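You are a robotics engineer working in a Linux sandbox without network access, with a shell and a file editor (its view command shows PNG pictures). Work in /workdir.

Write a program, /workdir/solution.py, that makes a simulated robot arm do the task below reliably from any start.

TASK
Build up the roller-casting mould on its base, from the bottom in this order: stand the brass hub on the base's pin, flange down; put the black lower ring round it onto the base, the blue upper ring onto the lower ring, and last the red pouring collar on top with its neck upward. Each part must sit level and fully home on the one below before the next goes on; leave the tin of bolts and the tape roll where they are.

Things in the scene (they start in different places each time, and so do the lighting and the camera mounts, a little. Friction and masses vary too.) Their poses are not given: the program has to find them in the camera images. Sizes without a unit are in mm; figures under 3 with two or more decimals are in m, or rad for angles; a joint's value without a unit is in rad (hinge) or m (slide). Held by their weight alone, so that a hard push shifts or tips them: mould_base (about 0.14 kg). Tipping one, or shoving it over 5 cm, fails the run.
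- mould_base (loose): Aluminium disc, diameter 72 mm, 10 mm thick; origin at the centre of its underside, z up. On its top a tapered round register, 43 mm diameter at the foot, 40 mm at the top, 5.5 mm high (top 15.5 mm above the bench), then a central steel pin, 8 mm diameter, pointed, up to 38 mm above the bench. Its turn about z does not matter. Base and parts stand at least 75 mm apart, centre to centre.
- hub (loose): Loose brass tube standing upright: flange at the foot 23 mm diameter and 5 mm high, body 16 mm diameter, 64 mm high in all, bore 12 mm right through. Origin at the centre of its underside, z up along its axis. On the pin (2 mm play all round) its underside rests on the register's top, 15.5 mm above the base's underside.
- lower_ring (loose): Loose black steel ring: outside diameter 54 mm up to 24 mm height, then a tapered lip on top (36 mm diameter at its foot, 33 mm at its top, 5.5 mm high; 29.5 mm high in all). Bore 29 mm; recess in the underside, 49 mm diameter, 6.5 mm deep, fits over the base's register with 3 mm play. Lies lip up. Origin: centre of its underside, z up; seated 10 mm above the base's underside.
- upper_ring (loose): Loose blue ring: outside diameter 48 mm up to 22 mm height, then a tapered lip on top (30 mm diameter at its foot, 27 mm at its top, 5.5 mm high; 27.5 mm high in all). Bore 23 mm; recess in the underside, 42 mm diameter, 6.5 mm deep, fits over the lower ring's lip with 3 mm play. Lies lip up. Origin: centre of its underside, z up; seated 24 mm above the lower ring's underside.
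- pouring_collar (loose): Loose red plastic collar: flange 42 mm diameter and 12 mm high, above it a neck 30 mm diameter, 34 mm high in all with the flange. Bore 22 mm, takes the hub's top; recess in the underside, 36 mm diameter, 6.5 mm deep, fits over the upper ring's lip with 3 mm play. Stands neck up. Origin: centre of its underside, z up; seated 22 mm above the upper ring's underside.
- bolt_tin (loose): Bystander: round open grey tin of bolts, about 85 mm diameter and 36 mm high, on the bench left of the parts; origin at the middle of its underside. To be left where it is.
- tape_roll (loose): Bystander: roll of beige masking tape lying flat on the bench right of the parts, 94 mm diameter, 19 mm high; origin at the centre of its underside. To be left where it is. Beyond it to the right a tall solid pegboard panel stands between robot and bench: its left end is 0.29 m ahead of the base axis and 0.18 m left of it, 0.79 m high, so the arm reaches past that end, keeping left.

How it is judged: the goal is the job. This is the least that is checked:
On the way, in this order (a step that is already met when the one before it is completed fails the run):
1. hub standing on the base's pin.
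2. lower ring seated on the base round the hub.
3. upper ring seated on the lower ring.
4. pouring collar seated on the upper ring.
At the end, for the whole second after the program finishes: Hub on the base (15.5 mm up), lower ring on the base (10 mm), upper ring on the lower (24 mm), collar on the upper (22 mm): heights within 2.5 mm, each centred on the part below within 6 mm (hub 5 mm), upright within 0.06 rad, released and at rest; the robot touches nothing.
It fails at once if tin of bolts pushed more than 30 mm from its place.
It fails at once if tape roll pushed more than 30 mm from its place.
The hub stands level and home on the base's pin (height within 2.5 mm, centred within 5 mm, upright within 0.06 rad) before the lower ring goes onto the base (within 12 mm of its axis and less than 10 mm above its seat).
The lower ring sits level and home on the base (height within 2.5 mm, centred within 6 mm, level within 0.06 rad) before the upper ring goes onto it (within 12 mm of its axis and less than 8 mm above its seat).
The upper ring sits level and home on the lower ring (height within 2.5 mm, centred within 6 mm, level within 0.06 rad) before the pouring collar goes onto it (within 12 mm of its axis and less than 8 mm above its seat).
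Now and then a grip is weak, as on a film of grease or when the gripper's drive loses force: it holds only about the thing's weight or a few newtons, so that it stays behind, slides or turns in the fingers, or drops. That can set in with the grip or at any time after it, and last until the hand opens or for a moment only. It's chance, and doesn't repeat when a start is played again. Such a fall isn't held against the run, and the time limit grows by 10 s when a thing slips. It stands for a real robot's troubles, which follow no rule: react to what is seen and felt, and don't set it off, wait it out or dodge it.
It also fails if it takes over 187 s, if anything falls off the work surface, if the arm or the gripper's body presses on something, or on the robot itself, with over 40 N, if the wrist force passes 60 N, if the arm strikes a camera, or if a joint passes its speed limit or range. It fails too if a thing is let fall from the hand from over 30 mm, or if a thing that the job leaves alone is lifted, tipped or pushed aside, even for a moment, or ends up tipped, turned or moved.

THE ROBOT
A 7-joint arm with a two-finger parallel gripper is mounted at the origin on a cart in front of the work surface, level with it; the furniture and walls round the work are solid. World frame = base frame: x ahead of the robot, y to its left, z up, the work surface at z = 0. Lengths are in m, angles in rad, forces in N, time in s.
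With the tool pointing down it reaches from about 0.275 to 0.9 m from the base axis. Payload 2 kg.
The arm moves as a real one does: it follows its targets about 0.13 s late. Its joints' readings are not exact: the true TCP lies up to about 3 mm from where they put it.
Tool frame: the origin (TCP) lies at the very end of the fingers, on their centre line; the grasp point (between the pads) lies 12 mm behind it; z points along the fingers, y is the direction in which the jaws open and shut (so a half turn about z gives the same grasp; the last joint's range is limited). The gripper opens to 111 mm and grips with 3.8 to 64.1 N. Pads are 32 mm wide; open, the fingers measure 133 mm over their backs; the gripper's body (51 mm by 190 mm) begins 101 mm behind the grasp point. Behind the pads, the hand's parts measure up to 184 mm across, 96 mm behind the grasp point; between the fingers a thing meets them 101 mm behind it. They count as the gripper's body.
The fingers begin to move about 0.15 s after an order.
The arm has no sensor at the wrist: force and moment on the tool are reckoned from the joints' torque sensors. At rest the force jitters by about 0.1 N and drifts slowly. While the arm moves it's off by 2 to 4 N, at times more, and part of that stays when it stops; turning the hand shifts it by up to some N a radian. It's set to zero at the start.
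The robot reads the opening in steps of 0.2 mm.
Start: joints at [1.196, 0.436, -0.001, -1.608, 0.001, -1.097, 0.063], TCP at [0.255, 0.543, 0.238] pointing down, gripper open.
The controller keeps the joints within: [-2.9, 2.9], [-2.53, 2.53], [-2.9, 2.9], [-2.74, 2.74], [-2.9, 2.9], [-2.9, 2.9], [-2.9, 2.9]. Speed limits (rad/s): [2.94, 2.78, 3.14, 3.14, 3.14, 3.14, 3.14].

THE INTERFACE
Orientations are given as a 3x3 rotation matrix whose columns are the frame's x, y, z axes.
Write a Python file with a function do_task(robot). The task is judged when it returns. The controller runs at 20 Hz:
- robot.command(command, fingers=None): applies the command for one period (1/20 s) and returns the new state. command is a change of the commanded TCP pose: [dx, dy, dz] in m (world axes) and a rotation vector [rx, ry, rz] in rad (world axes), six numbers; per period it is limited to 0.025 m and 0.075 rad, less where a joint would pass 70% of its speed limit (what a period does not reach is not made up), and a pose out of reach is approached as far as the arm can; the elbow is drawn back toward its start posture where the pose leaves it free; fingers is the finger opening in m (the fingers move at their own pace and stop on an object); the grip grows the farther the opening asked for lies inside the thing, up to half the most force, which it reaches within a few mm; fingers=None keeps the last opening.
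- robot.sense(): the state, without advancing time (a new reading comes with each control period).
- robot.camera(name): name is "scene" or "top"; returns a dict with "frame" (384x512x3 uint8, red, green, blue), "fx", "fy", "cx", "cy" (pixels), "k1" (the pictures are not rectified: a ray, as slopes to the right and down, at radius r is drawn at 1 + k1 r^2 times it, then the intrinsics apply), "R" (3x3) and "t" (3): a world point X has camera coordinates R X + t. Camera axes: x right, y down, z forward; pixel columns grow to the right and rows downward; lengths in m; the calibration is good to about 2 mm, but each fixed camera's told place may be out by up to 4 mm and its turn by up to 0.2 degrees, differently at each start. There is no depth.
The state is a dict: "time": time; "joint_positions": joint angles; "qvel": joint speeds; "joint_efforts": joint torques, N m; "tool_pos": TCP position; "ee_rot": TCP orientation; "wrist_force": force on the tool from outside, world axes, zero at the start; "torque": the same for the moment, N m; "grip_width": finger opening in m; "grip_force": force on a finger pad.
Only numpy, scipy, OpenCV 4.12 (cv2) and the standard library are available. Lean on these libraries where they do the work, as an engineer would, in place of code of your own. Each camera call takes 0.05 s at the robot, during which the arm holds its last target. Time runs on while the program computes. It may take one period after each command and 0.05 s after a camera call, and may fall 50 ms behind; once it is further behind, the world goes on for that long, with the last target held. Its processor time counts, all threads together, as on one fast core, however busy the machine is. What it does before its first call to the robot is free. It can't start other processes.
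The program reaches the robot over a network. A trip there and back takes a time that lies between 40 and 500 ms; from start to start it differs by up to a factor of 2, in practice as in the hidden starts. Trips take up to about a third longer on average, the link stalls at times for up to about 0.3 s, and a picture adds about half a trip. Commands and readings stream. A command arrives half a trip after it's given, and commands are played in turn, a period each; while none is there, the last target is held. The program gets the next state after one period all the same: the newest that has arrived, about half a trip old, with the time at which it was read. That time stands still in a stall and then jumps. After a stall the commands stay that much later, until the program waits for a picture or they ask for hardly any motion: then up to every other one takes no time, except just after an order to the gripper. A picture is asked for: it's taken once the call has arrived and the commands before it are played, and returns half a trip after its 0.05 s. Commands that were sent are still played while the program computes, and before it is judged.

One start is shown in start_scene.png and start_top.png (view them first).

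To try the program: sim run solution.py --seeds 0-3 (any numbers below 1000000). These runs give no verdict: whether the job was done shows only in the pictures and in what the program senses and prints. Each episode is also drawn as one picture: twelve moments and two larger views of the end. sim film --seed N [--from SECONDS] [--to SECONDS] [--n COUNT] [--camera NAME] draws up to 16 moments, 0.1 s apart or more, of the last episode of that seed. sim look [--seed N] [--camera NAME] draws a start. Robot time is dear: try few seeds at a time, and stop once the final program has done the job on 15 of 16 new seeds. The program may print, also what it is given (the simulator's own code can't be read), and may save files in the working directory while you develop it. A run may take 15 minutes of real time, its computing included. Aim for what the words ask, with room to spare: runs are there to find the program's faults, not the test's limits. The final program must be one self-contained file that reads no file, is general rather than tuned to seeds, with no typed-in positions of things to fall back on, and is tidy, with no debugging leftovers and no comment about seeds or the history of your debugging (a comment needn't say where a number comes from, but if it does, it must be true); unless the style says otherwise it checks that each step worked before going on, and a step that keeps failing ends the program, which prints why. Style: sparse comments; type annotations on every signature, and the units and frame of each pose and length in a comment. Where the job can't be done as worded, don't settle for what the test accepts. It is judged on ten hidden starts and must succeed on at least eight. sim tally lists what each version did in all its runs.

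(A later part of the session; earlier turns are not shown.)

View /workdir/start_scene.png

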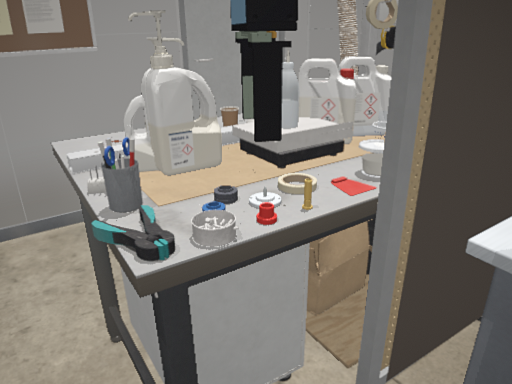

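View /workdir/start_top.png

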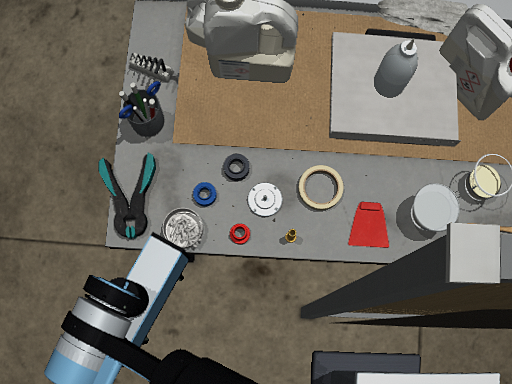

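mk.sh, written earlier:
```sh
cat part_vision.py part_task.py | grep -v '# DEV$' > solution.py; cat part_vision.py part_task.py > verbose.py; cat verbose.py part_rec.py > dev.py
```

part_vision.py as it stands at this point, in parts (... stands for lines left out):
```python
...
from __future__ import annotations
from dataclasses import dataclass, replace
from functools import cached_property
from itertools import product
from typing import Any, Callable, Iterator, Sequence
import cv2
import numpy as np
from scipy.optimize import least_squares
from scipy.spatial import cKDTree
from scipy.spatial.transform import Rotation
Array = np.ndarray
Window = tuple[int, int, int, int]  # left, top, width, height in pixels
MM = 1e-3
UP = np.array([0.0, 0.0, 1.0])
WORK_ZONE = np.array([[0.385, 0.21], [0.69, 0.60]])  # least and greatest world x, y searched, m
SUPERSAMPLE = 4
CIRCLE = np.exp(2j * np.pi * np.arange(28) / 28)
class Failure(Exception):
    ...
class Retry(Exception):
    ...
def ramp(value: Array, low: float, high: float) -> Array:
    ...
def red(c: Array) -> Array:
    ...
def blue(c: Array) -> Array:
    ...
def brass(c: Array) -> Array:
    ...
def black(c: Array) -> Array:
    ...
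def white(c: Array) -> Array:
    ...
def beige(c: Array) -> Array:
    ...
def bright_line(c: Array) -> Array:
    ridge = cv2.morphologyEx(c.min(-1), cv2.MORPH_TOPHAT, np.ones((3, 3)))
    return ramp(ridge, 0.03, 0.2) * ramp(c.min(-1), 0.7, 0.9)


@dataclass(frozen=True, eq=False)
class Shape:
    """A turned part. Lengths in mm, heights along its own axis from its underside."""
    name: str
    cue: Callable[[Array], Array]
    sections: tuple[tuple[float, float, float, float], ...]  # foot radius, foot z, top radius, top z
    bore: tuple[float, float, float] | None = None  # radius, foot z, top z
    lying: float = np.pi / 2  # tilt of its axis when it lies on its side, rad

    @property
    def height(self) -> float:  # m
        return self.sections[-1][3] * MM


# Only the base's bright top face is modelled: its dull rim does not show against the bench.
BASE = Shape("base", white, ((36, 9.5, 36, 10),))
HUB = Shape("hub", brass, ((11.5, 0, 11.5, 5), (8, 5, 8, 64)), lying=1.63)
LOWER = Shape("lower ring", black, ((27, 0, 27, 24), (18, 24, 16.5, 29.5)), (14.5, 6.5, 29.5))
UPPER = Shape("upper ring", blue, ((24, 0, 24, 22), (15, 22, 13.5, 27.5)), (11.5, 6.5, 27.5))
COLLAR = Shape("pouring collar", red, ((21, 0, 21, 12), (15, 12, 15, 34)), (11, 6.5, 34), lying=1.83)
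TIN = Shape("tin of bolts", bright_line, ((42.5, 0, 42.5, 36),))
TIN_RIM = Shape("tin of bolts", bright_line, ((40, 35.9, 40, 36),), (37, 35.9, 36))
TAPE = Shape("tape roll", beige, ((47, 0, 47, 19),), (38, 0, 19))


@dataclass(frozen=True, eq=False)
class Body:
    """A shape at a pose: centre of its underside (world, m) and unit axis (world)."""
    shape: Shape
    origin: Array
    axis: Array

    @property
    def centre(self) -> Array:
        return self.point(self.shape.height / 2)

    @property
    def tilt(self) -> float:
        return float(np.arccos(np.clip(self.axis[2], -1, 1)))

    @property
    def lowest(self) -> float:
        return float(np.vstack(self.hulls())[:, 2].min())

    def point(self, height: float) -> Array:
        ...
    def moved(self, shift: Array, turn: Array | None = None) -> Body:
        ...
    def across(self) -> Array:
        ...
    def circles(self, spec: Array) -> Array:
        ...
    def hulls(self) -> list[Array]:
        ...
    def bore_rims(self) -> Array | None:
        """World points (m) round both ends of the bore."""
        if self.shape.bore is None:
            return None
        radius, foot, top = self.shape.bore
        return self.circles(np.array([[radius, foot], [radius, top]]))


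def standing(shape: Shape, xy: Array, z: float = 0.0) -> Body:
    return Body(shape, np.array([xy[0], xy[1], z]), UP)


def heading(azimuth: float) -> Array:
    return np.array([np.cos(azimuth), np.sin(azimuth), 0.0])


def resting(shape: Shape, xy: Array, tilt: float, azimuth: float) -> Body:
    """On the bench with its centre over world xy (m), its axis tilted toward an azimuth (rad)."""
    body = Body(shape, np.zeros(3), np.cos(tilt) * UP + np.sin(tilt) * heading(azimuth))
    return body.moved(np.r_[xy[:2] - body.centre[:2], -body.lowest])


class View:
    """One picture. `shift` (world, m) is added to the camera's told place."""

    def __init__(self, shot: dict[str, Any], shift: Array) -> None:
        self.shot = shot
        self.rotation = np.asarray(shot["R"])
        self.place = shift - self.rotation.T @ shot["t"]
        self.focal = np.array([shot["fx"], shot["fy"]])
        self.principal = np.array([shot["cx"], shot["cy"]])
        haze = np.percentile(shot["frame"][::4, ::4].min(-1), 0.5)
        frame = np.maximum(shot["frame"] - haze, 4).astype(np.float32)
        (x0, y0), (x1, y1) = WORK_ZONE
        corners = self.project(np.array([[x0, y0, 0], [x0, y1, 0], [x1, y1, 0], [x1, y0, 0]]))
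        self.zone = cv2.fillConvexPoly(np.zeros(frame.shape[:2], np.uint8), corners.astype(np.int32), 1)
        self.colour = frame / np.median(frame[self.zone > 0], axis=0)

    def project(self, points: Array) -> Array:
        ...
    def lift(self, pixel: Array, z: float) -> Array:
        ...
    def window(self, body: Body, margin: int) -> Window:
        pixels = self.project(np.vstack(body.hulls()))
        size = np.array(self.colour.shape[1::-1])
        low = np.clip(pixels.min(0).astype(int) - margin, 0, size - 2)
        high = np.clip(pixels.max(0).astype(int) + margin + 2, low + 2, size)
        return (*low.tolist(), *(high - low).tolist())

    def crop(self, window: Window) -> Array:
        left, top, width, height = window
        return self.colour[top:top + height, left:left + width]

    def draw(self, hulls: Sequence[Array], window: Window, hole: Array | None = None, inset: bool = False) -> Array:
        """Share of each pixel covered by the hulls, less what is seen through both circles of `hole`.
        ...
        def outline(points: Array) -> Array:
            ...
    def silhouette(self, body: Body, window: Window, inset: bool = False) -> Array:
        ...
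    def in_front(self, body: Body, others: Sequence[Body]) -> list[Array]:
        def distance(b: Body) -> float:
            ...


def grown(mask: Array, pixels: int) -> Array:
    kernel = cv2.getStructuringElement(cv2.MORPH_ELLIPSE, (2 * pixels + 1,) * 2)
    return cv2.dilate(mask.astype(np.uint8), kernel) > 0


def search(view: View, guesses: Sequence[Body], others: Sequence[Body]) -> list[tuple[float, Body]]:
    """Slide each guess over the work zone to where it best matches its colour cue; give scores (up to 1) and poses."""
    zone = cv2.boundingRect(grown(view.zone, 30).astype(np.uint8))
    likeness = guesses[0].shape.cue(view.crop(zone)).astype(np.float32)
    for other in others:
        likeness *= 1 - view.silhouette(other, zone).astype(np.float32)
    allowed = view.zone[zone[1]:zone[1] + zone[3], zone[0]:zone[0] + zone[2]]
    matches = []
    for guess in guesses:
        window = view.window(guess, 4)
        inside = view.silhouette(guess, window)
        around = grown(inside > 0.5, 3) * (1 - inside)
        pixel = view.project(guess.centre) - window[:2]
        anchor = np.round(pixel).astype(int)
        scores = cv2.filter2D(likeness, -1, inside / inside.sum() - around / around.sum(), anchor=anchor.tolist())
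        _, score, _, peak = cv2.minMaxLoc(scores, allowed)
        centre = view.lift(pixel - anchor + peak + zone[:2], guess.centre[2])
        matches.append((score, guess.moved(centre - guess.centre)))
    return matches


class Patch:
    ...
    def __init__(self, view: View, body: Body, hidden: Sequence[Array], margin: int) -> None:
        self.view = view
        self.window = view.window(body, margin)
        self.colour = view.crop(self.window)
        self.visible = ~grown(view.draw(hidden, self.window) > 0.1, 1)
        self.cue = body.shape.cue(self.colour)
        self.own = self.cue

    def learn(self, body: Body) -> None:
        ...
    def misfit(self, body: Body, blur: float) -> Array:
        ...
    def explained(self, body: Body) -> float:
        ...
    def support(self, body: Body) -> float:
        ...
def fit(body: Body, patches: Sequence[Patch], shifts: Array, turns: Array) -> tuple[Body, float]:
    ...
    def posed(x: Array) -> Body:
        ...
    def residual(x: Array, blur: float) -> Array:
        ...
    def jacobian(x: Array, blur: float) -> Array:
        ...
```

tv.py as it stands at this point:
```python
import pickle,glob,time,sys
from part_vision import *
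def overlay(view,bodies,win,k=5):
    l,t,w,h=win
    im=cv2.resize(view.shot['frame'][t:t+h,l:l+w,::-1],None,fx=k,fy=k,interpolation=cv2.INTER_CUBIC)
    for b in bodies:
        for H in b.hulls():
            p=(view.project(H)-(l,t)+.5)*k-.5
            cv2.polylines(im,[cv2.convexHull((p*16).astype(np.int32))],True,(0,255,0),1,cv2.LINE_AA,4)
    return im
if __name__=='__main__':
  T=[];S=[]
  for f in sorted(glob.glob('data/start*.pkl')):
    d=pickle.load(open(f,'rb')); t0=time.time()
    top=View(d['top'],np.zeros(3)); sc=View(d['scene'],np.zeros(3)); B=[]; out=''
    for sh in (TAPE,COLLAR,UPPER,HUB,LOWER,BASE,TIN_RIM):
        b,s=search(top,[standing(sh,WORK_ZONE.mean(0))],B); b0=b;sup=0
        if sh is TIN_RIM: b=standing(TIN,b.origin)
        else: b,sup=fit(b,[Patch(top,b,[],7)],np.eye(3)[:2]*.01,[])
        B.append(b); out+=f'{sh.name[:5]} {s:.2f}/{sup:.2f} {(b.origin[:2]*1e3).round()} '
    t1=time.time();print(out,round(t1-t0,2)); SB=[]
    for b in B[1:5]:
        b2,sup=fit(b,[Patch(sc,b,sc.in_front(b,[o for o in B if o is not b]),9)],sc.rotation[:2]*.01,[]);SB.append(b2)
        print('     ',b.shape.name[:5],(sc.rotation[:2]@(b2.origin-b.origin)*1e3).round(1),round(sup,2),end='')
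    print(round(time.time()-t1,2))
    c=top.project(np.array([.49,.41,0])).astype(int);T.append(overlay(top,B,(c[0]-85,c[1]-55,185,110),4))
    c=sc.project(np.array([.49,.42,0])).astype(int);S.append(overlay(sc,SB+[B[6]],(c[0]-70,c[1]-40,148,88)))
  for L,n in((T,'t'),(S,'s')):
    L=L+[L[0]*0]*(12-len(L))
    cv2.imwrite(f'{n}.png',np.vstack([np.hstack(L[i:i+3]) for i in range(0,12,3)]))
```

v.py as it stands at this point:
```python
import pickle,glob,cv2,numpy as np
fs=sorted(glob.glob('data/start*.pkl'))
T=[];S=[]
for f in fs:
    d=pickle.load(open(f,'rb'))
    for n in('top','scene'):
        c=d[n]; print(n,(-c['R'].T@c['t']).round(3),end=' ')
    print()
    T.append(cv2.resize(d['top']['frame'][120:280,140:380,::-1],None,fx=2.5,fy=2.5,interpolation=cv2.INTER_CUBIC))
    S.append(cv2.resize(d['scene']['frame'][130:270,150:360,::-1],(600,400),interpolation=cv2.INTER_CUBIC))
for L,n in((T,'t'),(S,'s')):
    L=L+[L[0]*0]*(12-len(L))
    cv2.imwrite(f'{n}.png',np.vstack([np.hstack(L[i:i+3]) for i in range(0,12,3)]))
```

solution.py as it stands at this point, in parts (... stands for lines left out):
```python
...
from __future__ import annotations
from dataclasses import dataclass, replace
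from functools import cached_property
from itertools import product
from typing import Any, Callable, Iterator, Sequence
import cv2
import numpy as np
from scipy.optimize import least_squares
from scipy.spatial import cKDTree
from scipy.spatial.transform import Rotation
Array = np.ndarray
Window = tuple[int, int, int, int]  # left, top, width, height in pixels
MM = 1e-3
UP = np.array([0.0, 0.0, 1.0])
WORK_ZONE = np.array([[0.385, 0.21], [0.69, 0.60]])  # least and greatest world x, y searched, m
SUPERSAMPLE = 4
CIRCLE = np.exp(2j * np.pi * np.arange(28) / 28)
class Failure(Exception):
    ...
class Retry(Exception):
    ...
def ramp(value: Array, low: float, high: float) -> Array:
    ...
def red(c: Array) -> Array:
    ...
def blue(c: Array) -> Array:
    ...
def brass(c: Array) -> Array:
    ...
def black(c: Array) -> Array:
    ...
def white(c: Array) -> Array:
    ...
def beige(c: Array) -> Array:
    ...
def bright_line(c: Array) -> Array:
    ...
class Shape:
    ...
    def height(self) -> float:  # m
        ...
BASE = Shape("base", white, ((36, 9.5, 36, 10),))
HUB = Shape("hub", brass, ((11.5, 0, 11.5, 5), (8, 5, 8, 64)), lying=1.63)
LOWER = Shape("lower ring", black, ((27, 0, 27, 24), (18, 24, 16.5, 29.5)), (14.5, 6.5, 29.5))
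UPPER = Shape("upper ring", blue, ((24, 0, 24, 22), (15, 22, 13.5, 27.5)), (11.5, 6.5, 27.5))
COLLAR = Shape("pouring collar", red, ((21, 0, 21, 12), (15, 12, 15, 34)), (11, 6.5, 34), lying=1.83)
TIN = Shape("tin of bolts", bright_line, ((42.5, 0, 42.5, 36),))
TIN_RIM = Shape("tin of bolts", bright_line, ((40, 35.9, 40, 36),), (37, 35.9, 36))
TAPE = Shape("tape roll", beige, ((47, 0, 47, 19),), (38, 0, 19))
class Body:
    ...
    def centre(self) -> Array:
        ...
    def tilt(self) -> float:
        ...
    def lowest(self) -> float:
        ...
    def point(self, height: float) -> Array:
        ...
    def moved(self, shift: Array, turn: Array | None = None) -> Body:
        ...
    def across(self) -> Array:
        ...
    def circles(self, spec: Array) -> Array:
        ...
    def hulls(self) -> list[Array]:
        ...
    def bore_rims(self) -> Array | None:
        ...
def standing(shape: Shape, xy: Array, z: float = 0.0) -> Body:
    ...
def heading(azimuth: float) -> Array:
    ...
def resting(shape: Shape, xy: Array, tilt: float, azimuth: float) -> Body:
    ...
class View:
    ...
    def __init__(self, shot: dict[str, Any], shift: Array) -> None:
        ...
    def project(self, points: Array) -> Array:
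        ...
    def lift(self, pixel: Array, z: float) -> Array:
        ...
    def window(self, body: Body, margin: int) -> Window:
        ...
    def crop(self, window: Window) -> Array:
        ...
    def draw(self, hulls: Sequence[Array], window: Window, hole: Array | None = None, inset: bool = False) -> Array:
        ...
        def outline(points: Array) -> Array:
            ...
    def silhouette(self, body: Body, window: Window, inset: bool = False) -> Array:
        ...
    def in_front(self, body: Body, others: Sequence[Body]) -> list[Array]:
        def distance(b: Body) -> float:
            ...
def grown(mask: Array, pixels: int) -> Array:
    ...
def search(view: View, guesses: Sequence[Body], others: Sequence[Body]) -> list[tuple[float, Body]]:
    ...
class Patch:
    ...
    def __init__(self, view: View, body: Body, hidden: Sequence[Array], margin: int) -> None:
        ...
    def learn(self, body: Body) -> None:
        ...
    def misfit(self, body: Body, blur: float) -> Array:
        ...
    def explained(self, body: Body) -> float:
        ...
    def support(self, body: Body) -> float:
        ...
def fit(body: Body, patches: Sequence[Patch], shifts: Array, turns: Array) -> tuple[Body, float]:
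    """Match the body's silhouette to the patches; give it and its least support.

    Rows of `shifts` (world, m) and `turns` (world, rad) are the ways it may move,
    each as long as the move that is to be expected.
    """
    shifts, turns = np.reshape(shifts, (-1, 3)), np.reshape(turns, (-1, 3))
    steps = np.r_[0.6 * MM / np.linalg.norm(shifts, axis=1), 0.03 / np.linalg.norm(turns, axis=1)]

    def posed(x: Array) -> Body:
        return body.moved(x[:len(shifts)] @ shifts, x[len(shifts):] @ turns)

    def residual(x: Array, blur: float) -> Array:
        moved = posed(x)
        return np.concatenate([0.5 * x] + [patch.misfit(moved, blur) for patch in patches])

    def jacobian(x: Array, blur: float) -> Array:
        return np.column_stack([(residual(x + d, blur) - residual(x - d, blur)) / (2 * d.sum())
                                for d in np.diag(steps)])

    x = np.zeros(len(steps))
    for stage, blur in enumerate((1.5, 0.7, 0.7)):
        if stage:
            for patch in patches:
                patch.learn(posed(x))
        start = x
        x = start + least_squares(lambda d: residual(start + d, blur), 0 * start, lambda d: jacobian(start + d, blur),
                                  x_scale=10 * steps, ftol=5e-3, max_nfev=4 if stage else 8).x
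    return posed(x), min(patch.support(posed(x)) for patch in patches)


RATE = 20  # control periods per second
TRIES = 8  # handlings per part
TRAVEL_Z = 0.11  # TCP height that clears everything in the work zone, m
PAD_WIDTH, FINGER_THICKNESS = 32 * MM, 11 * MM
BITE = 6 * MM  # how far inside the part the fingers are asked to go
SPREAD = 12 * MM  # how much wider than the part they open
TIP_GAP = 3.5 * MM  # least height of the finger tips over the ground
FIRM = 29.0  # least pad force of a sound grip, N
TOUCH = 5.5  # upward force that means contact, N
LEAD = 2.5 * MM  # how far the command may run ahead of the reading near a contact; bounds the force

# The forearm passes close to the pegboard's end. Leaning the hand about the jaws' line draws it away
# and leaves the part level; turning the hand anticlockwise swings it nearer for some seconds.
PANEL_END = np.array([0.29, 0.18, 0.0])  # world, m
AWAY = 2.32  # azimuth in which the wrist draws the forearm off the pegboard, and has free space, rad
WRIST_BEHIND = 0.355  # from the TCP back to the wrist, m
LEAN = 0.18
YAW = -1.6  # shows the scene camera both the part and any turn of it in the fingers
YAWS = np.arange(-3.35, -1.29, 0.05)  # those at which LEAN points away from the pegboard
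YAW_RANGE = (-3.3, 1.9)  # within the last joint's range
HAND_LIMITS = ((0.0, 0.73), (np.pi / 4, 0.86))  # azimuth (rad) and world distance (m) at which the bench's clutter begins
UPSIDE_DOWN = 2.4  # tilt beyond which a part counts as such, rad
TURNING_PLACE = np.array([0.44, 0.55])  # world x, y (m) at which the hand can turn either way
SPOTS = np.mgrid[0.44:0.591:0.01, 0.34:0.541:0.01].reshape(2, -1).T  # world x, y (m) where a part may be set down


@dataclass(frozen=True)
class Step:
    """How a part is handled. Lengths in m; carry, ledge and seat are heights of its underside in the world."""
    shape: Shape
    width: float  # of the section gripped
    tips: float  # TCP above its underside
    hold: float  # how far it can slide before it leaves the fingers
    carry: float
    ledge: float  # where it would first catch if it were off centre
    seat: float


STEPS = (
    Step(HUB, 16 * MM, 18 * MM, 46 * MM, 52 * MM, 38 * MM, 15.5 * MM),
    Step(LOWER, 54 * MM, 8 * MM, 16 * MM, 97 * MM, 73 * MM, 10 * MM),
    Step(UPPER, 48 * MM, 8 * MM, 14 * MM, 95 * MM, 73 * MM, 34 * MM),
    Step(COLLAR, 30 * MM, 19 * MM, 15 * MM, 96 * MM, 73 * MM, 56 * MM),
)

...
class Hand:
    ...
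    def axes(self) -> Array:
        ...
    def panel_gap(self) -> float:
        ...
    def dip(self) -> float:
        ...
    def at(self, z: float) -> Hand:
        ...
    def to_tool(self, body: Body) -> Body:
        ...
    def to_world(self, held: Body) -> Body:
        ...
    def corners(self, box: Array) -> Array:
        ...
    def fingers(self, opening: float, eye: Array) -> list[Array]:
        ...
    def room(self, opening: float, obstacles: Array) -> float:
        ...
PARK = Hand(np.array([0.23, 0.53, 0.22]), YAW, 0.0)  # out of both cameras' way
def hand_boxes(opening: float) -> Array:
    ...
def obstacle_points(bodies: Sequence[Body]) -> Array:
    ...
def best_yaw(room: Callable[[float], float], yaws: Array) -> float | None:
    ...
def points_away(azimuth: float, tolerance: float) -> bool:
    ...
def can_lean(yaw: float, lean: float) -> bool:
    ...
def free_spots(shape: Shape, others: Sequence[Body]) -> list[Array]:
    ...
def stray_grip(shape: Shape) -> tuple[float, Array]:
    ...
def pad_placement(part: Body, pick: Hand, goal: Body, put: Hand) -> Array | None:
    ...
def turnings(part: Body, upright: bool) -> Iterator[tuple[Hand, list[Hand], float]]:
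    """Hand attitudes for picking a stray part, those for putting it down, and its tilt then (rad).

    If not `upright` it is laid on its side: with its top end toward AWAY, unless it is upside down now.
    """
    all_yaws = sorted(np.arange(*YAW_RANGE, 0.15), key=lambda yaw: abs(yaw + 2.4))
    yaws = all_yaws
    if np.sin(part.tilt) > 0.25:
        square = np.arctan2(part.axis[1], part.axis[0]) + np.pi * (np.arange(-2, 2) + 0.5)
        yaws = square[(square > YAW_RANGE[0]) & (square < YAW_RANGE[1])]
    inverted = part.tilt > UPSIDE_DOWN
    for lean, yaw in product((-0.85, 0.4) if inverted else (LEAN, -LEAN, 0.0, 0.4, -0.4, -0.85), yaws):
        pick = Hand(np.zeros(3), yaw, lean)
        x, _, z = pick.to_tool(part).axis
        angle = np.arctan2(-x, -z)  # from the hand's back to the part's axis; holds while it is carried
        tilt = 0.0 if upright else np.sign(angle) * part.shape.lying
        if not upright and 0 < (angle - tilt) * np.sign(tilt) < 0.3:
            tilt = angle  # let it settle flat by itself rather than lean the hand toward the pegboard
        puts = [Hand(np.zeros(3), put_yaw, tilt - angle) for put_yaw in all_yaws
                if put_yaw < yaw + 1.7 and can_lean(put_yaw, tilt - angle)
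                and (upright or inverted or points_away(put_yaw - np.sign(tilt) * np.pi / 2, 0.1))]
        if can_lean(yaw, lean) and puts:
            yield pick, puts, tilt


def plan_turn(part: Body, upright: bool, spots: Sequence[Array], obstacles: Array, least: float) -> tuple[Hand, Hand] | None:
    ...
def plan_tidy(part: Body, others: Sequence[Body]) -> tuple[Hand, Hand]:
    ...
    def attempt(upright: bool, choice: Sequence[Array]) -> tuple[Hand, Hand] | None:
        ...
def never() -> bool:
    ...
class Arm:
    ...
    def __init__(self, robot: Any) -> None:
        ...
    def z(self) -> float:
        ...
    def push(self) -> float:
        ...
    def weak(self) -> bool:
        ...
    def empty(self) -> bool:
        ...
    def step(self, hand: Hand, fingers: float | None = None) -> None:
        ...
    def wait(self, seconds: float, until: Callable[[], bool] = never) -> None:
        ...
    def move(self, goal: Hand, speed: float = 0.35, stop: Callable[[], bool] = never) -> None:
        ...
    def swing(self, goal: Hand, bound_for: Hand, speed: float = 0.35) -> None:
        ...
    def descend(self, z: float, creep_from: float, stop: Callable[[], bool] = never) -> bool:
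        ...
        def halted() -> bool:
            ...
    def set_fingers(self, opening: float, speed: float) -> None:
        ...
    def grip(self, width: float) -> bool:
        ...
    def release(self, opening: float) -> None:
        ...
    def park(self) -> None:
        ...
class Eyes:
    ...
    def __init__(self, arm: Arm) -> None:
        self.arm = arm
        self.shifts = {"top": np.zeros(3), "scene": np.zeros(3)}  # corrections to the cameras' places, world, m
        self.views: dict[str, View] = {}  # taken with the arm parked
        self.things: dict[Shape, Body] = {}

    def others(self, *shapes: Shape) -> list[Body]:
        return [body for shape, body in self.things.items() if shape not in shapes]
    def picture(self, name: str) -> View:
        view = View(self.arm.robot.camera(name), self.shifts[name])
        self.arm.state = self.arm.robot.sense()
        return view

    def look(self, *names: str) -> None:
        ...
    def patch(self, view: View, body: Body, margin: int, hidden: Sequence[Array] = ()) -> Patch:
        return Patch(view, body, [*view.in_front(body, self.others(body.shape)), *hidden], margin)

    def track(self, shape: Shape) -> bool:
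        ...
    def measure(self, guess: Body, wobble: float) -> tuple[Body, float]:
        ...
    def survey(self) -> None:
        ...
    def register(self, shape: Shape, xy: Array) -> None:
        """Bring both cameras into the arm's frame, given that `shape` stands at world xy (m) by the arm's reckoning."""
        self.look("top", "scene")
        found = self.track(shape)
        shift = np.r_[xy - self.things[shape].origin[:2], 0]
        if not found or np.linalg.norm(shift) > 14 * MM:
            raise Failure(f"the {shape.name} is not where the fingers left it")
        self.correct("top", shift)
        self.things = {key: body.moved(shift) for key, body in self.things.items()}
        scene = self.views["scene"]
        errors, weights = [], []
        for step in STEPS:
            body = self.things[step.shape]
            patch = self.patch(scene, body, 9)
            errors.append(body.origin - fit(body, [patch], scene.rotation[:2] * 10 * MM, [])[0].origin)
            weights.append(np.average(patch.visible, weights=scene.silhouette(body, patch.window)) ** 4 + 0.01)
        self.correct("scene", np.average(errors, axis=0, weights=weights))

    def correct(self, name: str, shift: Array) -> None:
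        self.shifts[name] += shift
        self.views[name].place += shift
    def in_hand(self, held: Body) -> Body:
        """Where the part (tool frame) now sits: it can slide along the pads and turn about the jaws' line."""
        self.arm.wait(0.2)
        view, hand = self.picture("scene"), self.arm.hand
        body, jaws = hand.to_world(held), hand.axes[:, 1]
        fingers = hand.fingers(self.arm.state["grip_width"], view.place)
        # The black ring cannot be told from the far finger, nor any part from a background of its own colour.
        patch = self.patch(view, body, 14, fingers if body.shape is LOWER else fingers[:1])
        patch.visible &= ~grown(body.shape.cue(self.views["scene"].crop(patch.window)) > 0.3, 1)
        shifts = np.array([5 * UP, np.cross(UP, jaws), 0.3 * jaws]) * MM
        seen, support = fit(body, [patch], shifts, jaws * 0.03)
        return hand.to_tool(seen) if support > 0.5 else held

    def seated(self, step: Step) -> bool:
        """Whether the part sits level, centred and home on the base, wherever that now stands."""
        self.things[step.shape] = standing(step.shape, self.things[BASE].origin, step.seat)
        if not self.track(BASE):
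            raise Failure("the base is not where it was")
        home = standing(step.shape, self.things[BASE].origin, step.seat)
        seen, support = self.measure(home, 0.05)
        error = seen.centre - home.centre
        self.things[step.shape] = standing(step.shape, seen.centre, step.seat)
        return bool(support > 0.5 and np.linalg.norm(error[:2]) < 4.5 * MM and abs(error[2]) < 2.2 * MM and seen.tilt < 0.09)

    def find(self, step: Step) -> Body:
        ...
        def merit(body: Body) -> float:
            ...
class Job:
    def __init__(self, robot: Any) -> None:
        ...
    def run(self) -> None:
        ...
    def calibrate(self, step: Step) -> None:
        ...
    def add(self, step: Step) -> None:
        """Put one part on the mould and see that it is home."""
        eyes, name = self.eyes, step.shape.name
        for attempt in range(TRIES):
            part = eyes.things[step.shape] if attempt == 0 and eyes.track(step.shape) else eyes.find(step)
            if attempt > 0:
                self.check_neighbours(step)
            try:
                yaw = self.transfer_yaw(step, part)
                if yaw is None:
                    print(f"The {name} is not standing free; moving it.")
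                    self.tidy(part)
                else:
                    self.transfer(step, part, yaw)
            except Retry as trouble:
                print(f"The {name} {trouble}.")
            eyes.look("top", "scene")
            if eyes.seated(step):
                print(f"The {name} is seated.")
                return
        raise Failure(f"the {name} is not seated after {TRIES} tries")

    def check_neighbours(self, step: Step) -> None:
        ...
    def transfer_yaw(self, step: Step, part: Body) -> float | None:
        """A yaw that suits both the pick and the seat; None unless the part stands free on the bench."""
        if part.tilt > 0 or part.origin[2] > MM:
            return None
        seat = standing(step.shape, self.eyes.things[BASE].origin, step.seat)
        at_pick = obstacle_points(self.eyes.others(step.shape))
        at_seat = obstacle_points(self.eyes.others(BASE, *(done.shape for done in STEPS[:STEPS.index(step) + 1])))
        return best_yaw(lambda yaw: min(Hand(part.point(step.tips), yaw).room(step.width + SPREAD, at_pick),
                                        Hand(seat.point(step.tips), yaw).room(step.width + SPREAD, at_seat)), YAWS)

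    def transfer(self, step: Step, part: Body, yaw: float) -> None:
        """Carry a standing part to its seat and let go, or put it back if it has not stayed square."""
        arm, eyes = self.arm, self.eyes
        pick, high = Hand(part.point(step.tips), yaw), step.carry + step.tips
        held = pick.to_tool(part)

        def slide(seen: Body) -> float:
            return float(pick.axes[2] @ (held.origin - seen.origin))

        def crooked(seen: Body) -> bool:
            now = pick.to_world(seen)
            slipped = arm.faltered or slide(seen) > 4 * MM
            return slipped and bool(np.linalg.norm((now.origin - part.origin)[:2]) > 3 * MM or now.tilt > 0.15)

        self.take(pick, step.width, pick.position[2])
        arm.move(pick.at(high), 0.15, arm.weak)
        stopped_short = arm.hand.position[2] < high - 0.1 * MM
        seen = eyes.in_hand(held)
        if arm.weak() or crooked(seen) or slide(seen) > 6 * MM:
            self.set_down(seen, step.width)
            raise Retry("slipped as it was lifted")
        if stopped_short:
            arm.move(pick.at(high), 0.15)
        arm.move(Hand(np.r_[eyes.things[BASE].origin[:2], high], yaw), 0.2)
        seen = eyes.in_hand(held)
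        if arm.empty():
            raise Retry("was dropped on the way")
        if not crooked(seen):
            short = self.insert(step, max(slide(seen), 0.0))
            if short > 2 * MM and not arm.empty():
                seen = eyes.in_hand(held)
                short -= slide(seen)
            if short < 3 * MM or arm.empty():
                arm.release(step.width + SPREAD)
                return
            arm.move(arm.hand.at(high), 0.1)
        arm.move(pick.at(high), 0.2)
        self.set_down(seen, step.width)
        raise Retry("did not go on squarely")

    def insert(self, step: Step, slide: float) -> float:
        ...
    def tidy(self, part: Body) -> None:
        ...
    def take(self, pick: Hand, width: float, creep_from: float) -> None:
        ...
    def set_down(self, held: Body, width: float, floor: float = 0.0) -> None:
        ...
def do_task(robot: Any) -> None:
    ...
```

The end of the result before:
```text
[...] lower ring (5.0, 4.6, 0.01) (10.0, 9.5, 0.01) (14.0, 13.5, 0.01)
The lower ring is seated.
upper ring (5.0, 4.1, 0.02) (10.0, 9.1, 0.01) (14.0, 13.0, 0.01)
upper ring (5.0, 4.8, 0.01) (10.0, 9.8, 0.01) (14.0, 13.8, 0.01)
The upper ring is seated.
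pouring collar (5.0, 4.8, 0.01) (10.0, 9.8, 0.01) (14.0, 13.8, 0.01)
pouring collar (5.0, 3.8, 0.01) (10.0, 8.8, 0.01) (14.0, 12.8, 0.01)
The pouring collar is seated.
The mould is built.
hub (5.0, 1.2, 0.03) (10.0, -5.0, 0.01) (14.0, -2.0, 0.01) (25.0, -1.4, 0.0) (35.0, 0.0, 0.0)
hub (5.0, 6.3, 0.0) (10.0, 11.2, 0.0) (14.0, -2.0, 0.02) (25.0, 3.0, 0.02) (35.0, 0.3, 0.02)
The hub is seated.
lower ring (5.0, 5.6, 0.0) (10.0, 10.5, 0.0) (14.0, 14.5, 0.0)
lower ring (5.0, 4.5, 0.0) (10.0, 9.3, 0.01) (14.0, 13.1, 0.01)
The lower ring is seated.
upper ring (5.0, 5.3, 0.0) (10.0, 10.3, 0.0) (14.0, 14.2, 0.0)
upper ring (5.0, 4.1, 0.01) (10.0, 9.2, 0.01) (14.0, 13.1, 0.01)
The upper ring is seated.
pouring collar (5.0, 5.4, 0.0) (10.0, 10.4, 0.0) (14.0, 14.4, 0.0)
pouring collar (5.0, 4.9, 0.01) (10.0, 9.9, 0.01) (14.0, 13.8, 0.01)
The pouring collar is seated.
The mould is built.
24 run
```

```bash
cd /workdir; python3 - <<'E'
s=open('part_task.py').read()
def rep(a,b):
    global s
    assert s.count(a)==1,(s.count(a),a); s=s.replace(a,b)
rep("TOUCH = 5.5","TOUCH = 8.0")
rep("    shape: Shape\n    width: float  # of","    shape: Shape\n    onto: Shape\n    width: float  # of")
rep("Step(HUB, 16","Step(HUB, BASE, 16");rep("Step(LOWER, 54","Step(LOWER, BASE, 54");rep("Step(UPPER, 48","Step(UPPER, LOWER, 48");rep("Step(COLLAR, 30","Step(COLLAR, UPPER, 30")
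rep('''        self.things: dict[Shape, Body] = {}
''','''        self.things: dict[Shape, Body] = {}
        self.mould = [BASE]  # what is built so far
        self.decoys: dict[Shape, Array] = {}  # scene pixels whose background has a part's colour
''')
rep('''        view = View(self.arm.robot.camera(name), self.shifts[name])''','''        view = View(name, self.arm.robot.camera(name), self.shifts[name])''')
rep('''        return Patch(view, body, [*view.in_front(body, self.others(body.shape)), *hidden], margin)
''','''        patch = Patch(view, body, [*view.in_front(body, self.others(body.shape)), *hidden], margin)
        if view.name == "scene" and body.shape in self.decoys:
            patch.visible &= ~crop(self.decoys[body.shape], patch.window)
        return patch

    def axis(self) -> Array:
        """World x, y (m) of the middle of what is built so far."""
        return np.mean([self.things[shape].origin[:2] for shape in self.mould], axis=0)
''')
rep('''        self.correct("scene", np.average(errors, axis=0, weights=weights))
''','''        self.correct("scene", np.average(errors, axis=0, weights=weights))
        whole = (0, 0, *scene.zone.shape[::-1])
        known = grown(scene.draw([hull for body in self.others() for hull in body.hulls()], whole) > 0, 2)
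        self.decoys = {step.shape: grown((step.shape.cue(scene.colour) > 0.3) & ~known, 1) for step in STEPS}
''')
rep('''        # The black ring cannot be told from the far finger, nor any part from a background of its own colour.
        patch = self.patch(view, body, 14, fingers if body.shape is LOWER else fingers[:1])
        patch.visible &= ~grown(body.shape.cue(self.views["scene"].crop(patch.window)) > 0.3, 1)
''','''        # The black ring cannot be told from the far finger.
        patch = self.patch(view, body, 20, fingers if body.shape is LOWER else fingers[:1])
''')
a=s.index("    def seated(");b=s.index("class Job")
s=s[:a]+'''    def follow_base(self) -> None:
        """Allow for the mould having been shoved."""
        before = self.things[BASE]
        if not self.track(BASE):
            raise Failure("the base is not where it was")
        shift = self.things[BASE].origin - before.origin
        self.things[BASE] = before
        if np.linalg.norm(shift) > 1.2 * MM:
            self.things.update({shape: self.things[shape].moved(shift) for shape in self.mould})

    def seated(self, step: Step) -> bool:
        """Whether the part sits level, centred and home on the one below."""
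        self.things[step.shape] = standing(step.shape, self.axis(), step.seat)
        self.follow_base()
        home = standing(step.shape, self.things[step.onto].origin, step.seat)
        seen, support = self.measure(home, 0.04)
        error = seen.centre - home.centre
        print("  SEATED?", step.shape.name, (error * 1e3).round(1), round(seen.tilt, 3), round(support, 2))  # DEV
        self.things[step.shape] = standing(step.shape, seen.centre, step.seat)
        centred = np.linalg.norm(error[:2]) < 4.5 * MM
        return bool(support > 0.5 and centred and abs(error[2]) < 2.2 * MM and seen.tilt < 0.09)

    def find(self, step: Step) -> Body:
        """Look for a part that may lie anywhere and any way up."""
        shape, middle = step.shape, WORK_ZONE.mean(0)
        guesses = [resting(shape, middle, tilt, 0) for tilt in (0, np.pi)]
        guesses += [resting(shape, middle, shape.lying, azimuth) for azimuth in np.arange(16) * np.pi / 8]
        matches = search(self.views["top"], guesses, [])
        matches[2:] = sorted(matches[2:], key=lambda match: -match[0])[:4]
        starts = [body for _, body in matches] + [standing(shape, self.axis(), step.seat + 5 * MM)]

        def merit(body: Body) -> float:
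            # Upside down looks much like upright and raised: favour what rests on the bench, then what is upright.
            explained = sum(self.patch(view, body, 1).explained(body) for view in self.views.values())
            return explained * (1 if settled(body) else 0.9 - 0.01 * body.tilt)

        fits = [self.measure(start, 0.2) for start in starts]
        for b, s in sorted(fits, key=lambda r: -merit(r[0]))[:3]: print("     fit", (b.centre * 1e3).round(1), round(b.tilt, 2), round(b.azimuth, 2), round(b.lowest * 1e3, 1), round(s, 2), round(merit(b)), bool(settled(b)))  # DEV
        seen, support = max(fits, key=lambda result: merit(result[0]))
        if support < 0.6 or merit(seen) < 60:
            raise Failure(f"the {shape.name} is lost from sight")
        self.things[shape] = settled(seen) or seen
        if self.things[shape].tilt == 0:
            self.track(shape)
        return self.things[shape]


'''+s[b:]
rep('''                print(f"The {name} is seated.")
''','''                eyes.mould.append(step.shape)
                print(f"The {name} is seated.")
''')
rep('''        seat = standing(step.shape, self.eyes.things[BASE].origin, step.seat)
''','''        seat = standing(step.shape, self.eyes.axis(), step.seat)
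''')
rep("self.eyes.others(BASE, *(done.shape for done in STEPS[:STEPS.index(step) + 1]))","self.eyes.others(step.shape, *self.eyes.mould)")
rep("np.r_[eyes.things[BASE].origin[:2], high]","np.r_[eyes.axis(), high]")
rep("np.arctan2(part.axis[1], part.axis[0]) + np.pi","part.azimuth + np.pi")
open('part_task.py','w').write(s)

s=open('part_vision.py').read()
rep('''    @property
    def lowest''','''    @property
    def azimuth(self) -> float:
        return float(np.arctan2(self.axis[1], self.axis[0]))

    @property
    def lowest''')
rep('''class View:''','''def settled(body: Body) -> Body | None:
    """The pose of rest on the bench that a measured pose is close to, if any."""
    for tilt in (0.0, body.shape.lying, np.pi):
        rest = resting(body.shape, body.centre, tilt, body.azimuth)
        if abs(body.tilt - tilt) < 0.15 and abs(body.centre[2] - rest.centre[2]) < 2.8 * MM:
            return rest
    return None


def crop(image: Array, window: Window) -> Array:
    left, top, width, height = window
    return image[top:top + height, left:left + width]


def grown(mask: Array, pixels: int) -> Array:
    kernel = cv2.getStructuringElement(cv2.MORPH_ELLIPSE, (2 * pixels + 1,) * 2)
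    return cv2.dilate(mask.astype(np.uint8), kernel) > 0


class View:''')
a=s.rindex("def grown");b=s.index("def search");s=s[:a]+s[b:]
a=s.index("    def crop(self");b=s.index("    def draw");s=s[:a]+s[b:]
rep("view.crop(zone)","crop(view.colour, zone)");rep("view.crop(self.window)","crop(view.colour, self.window)")
rep("view.zone[zone[1]:zone[1] + zone[3], zone[0]:zone[0] + zone[2]]","crop(view.zone, zone)")
rep('''shot: dict[str, Any], shift: Array) -> None:
        self.shot = shot''','''name: str, shot: dict[str, Any], shift: Array) -> None:
        self.name, self.shot = name, shot''')
open('part_vision.py','w').write(s)
s=open('tv.py').read()
s=s.replace("View(d['top']","View('top',d['top']").replace("View(d['scene']","View('scene',d['scene']").replace("b,s=search(top,[standing(sh,WORK_ZONE.mean(0))],B)","(s,b),=search(top,[standing(sh,WORK_ZONE.mean(0))],B)").replace("'data/start*.pkl')):","'data/start*.pkl'))[10:]:").replace("12-len","24-len").replace("L[i:i+3]) for i in range(0,12,3)","L[i:i+4]) for i in range(0,24,4)").replace("185,110),4)","185,110),3)")
open('tv.py','w').write(s)
E
sh mk.sh; OMP_NUM_THREADS=1 python3 tv.py | sed 's/\[[0-9. ]*\. [0-9. ]*\.\]//g'
```

View /workdir/t.png

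```text
tape  0.19/0.23  pouri 0.82/1.00  upper 0.88/1.00  hub 0.83/0.98  lower 0.53/0.93  base 0.79/0.85  tin o 0.23/0.00   0.35
      pouri [-2.9 -0.4] 0.98      upper [-2.6  0.2] 0.98      hub [-2.9 -0.1] 0.98      lower [-2.8 -0.3] 0.960.11
tape  0.74/0.89  pouri 0.90/1.00  upper 0.89/0.99  hub 0.77/0.99  lower 0.73/0.83  base 0.87/0.95  tin o 0.23/0.00   0.31
      pouri [ 2.3 -0.4] 0.96      upper [ 3.  -0.9] 0.95      hub [1.9 0.5] 0.95      lower [ 3.6 -0. ] 0.930.14
tape  0.73/0.90  pouri 0.85/1.00  upper 0.90/1.00  hub 0.90/1.00  lower 0.81/0.96  base 0.86/0.94  tin o 0.21/0.00   0.4
      pouri [ 0.9 -1.7] 0.92      upper [ 1.1 -1.9] 0.97      hub [ 1.  -1.7] 0.98      lower [ 1.4 -1.2] 0.930.14
tape  0.75/0.91  pouri 0.84/1.00  upper 0.86/0.98  hub 0.78/0.99  lower 0.77/0.91  base 0.86/0.92  tin o 0.27/0.00   0.39
      pouri [ 3.1 -1.4] 0.95      upper [ 3. -1.] 0.96      hub [3.1 0.2] 0.92      lower [ 3.2 -1.2] 0.960.15
tape  0.74/0.89  pouri 0.85/1.00  upper 0.91/1.00  hub 0.75/1.00  lower 0.79/1.00  base 0.82/0.88  tin o 0.21/0.00   0.41
      pouri [ 1.3 -2. ] 0.98      upper [ 1.5 -2. ] 0.98      hub [ 1.4 -1.3] 0.97      lower [ 1.  -1.4] 0.980.13
tape  0.78/0.90  pouri 0.85/1.00  upper 0.87/1.00  hub 0.87/1.00  lower 0.75/0.98  base 0.83/0.89  tin o 0.23/0.00   0.38
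      pouri [-5.   2.3] 0.94      upper [-4.8  1.7] 0.92      hub [-4.6  2.6] 0.98      lower [-5.3  2.8] 0.970.15
tape  0.71/0.86  pouri 0.84/0.98  upper 0.85/0.94  hub 0.73/0.89  lower 0.77/0.93  base 0.79/0.90  tin o 0.23/0.00   0.43
      pouri [6.6 0.8] 0.93      upper [6.5 1.3] 0.93      hub [6.  1.6] 0.94      lower [5.4 1.5] 0.950.13
tape  0.73/0.89  pouri 0.87/0.99  upper 0.85/0.98  hub 0.69/0.97  lower 0.71/0.95  base 0.84/0.91  tin o 0.19/0.00   0.4
      pouri [-4.8 -1.9] 0.96      upper [-4.1 -1.8] 0.98      hub [-5.3 -1.8] 0.93      lower [-4.7 -1.3] 0.980.15
tape  0.71/0.85  pouri 0.87/1.00  upper 0.91/1.00  hub 0.87/1.00  lower 0.88/0.99  base 0.86/0.91  tin o 0.27/0.00   0.38
      pouri [6.  1.1] 0.95      upper [6.2 0.9] 0.94      hub [5.9 0.9] 0.94      lower [5.5 1.6] 0.950.14
tape  0.73/0.91  pouri 0.84/1.00  upper 0.89/1.00  hub 0.83/1.00  lower 0.47/0.99  base 0.80/0.88  tin o 0.32/0.00   0.41
      pouri [-0. -2.] 0.97      upper [-0.1 -1.6] 0.99      hub [-0.5 -2.5] 0.95      lower [-0.2 -2.3] 0.880.13
tape  0.70/0.85  pouri 0.86/0.99  upper 0.85/0.98  hub 0.75/0.99  lower 0.83/0.98  base 0.89/0.93  tin o 0.20/0.00   0.38
      pouri [4.4 1.1] 0.96      upper  0.99      hub [4.4 1.8] 0.98      lower [4.8 1.2] 0.980.14
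tape  0.77/0.94  pouri 0.79/0.92  upper 0.84/0.99  hub 0.64/0.85  lower 0.64/0.93  base 0.82/0.89  tin o 0.25/0.00   0.4
      pouri [ 5.3 -3.8] 0.96      upper [ 6.  -3.9] 0.99      hub [ 5.2 -3.4] 0.93      lower [ 5.3 -3. ] 0.870.14
tape  0.74/0.90  pouri 0.85/1.00  upper 0.91/1.00  hub 0.70/0.98  lower 0.79/0.95  base 0.81/0.89  tin o 0.18/0.00   0.39
      pouri [0.4 4.3] 0.95      upper [0.5 4.7] 0.93      hub [0.1 4.3] 0.94      lower [-0.8  4.8] 0.820.15
tape  0.10/0.37  pouri 0.86/1.00  upper 0.89/1.00  hub 0.88/0.99  lower 0.40/0.90  base 0.74/0.82  tin o 0.16/0.00   0.29
      pouri [0.9 1.5] 0.99      upper [1.  1.7] 0.99      hub [0.2 1.5] 0.93      lower [1.1 2.3] 0.820.1
tape  0.73/0.86  pouri 0.83/0.98  upper 0.89/0.99  hub 0.61/0.83  lower 0.69/0.94  base 0.80/0.87  tin o 0.18/0.00   0.37
      pouri [ 0.6 -0. ] 0.93      upper [1.2 0.8] 0.96      hub [-0.2 -0.1] 0.94      lower [1.2 0.3] 0.90.14
tape  0.12/0.68  pouri 0.86/1.00  upper 0.87/1.00  hub 0.82/0.96  lower 0.48/0.84  base 0.62/0.84  tin o 0.24/0.00   0.36
      pouri [3.4 2.7] 0.98      upper [3.2 1.6] 0.99      hub [3.7 2.6] 0.94      lower [2.9 2.3] 0.920.08
tape  0.73/0.89  pouri 0.84/0.99  upper 0.89/0.99  hub 0.76/0.97  lower 0.84/0.97  base 0.85/0.91  tin o 0.22/0.00   0.28
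      pouri [-2.9  4.2] 0.95      upper [-3.9  3.6] 0.97      hub [-3.2  3.5] 0.88      lower [-4.   3.8] 0.90.12
tape  0.73/0.91  pouri 0.88/1.00  upper 0.88/1.00  hub 0.82/1.00  lower 0.67/0.97  base 0.82/0.88  tin o 0.26/0.00   0.43
      pouri [-2.4  4.5] 0.96      upper [-2.4  4.5] 0.99      hub [-2.4  4.8] 0.96      lower [-2.4  5.2] 0.930.16
tape  0.76/0.92  pouri 0.88/1.00  upper 0.88/1.00  hub 0.88/0.99  lower 0.65/0.99  base 0.82/0.94  tin o 0.21/0.00   0.46
      pouri [3.3 2.9] 0.94      upper [3.5 3.5] 0.97      hub [3.4 3.8] 0.94      lower [2.7 3.9] 0.990.13
tape  0.69/0.85  pouri 0.87/1.00  upper 0.86/0.99  hub 0.86/0.99  lower 0.85/0.99  base 0.86/0.93  tin o 0.23/0.00   0.44
      pouri [ 1.5 -5.4] 0.98      upper [ 1.2 -5.4] 0.97      hub [ 1.9 -5.5] 0.97      lower [ 1.1 -6.2] 0.860.15
tape  0.72/0.88  pouri 0.87/1.00  upper 0.89/0.99  hub 0.71/0.99  lower 0.55/0.93  base 0.80/0.89  tin o 0.27/0.00   0.47
      pouri [-6.1 -2.2] 0.97      upper [-5.5 -2.2] 0.96      hub [-5.8 -1.9] 0.98      lower [-6. -1.] 0.970.17
tape  0.73/0.91  pouri 0.86/0.99  upper 0.86/0.99  hub 0.79/0.99  lower 0.38/0.61  base 0.85/0.90  tin o 0.22/0.00   0.42
      pouri [ 4.  -1.5] 0.99      upper [3.7 0. ] 0.93      hub [3.5 0.1] 0.86      lower [ 3.9 -3.6] 0.610.13
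tape  0.71/0.85  pouri 0.85/1.00  upper 0.88/0.97  hub 0.72/0.94  lower 0.81/0.97  base 0.80/0.88  tin o 0.20/0.00   0.41
      pouri [ 6.3 -0.8] 0.94      upper [ 6.2 -1.2] 0.96      hub [ 6.4 -1.3] 0.94      lower [ 7.5 -1.2] 0.790.14
tape  0.76/0.93  pouri 0.88/0.99  upper 0.88/1.00  hub 0.69/0.96  lower 0.51/0.87  base 0.81/0.90  tin o 0.25/0.00   0.4
      pouri [ 5.9 -0.6] 0.96      upper [ 6.3 -0.9] 0.95      hub [ 5.4 -0.4] 0.96      lower [ 5.9 -0.4] 0.870.12
```

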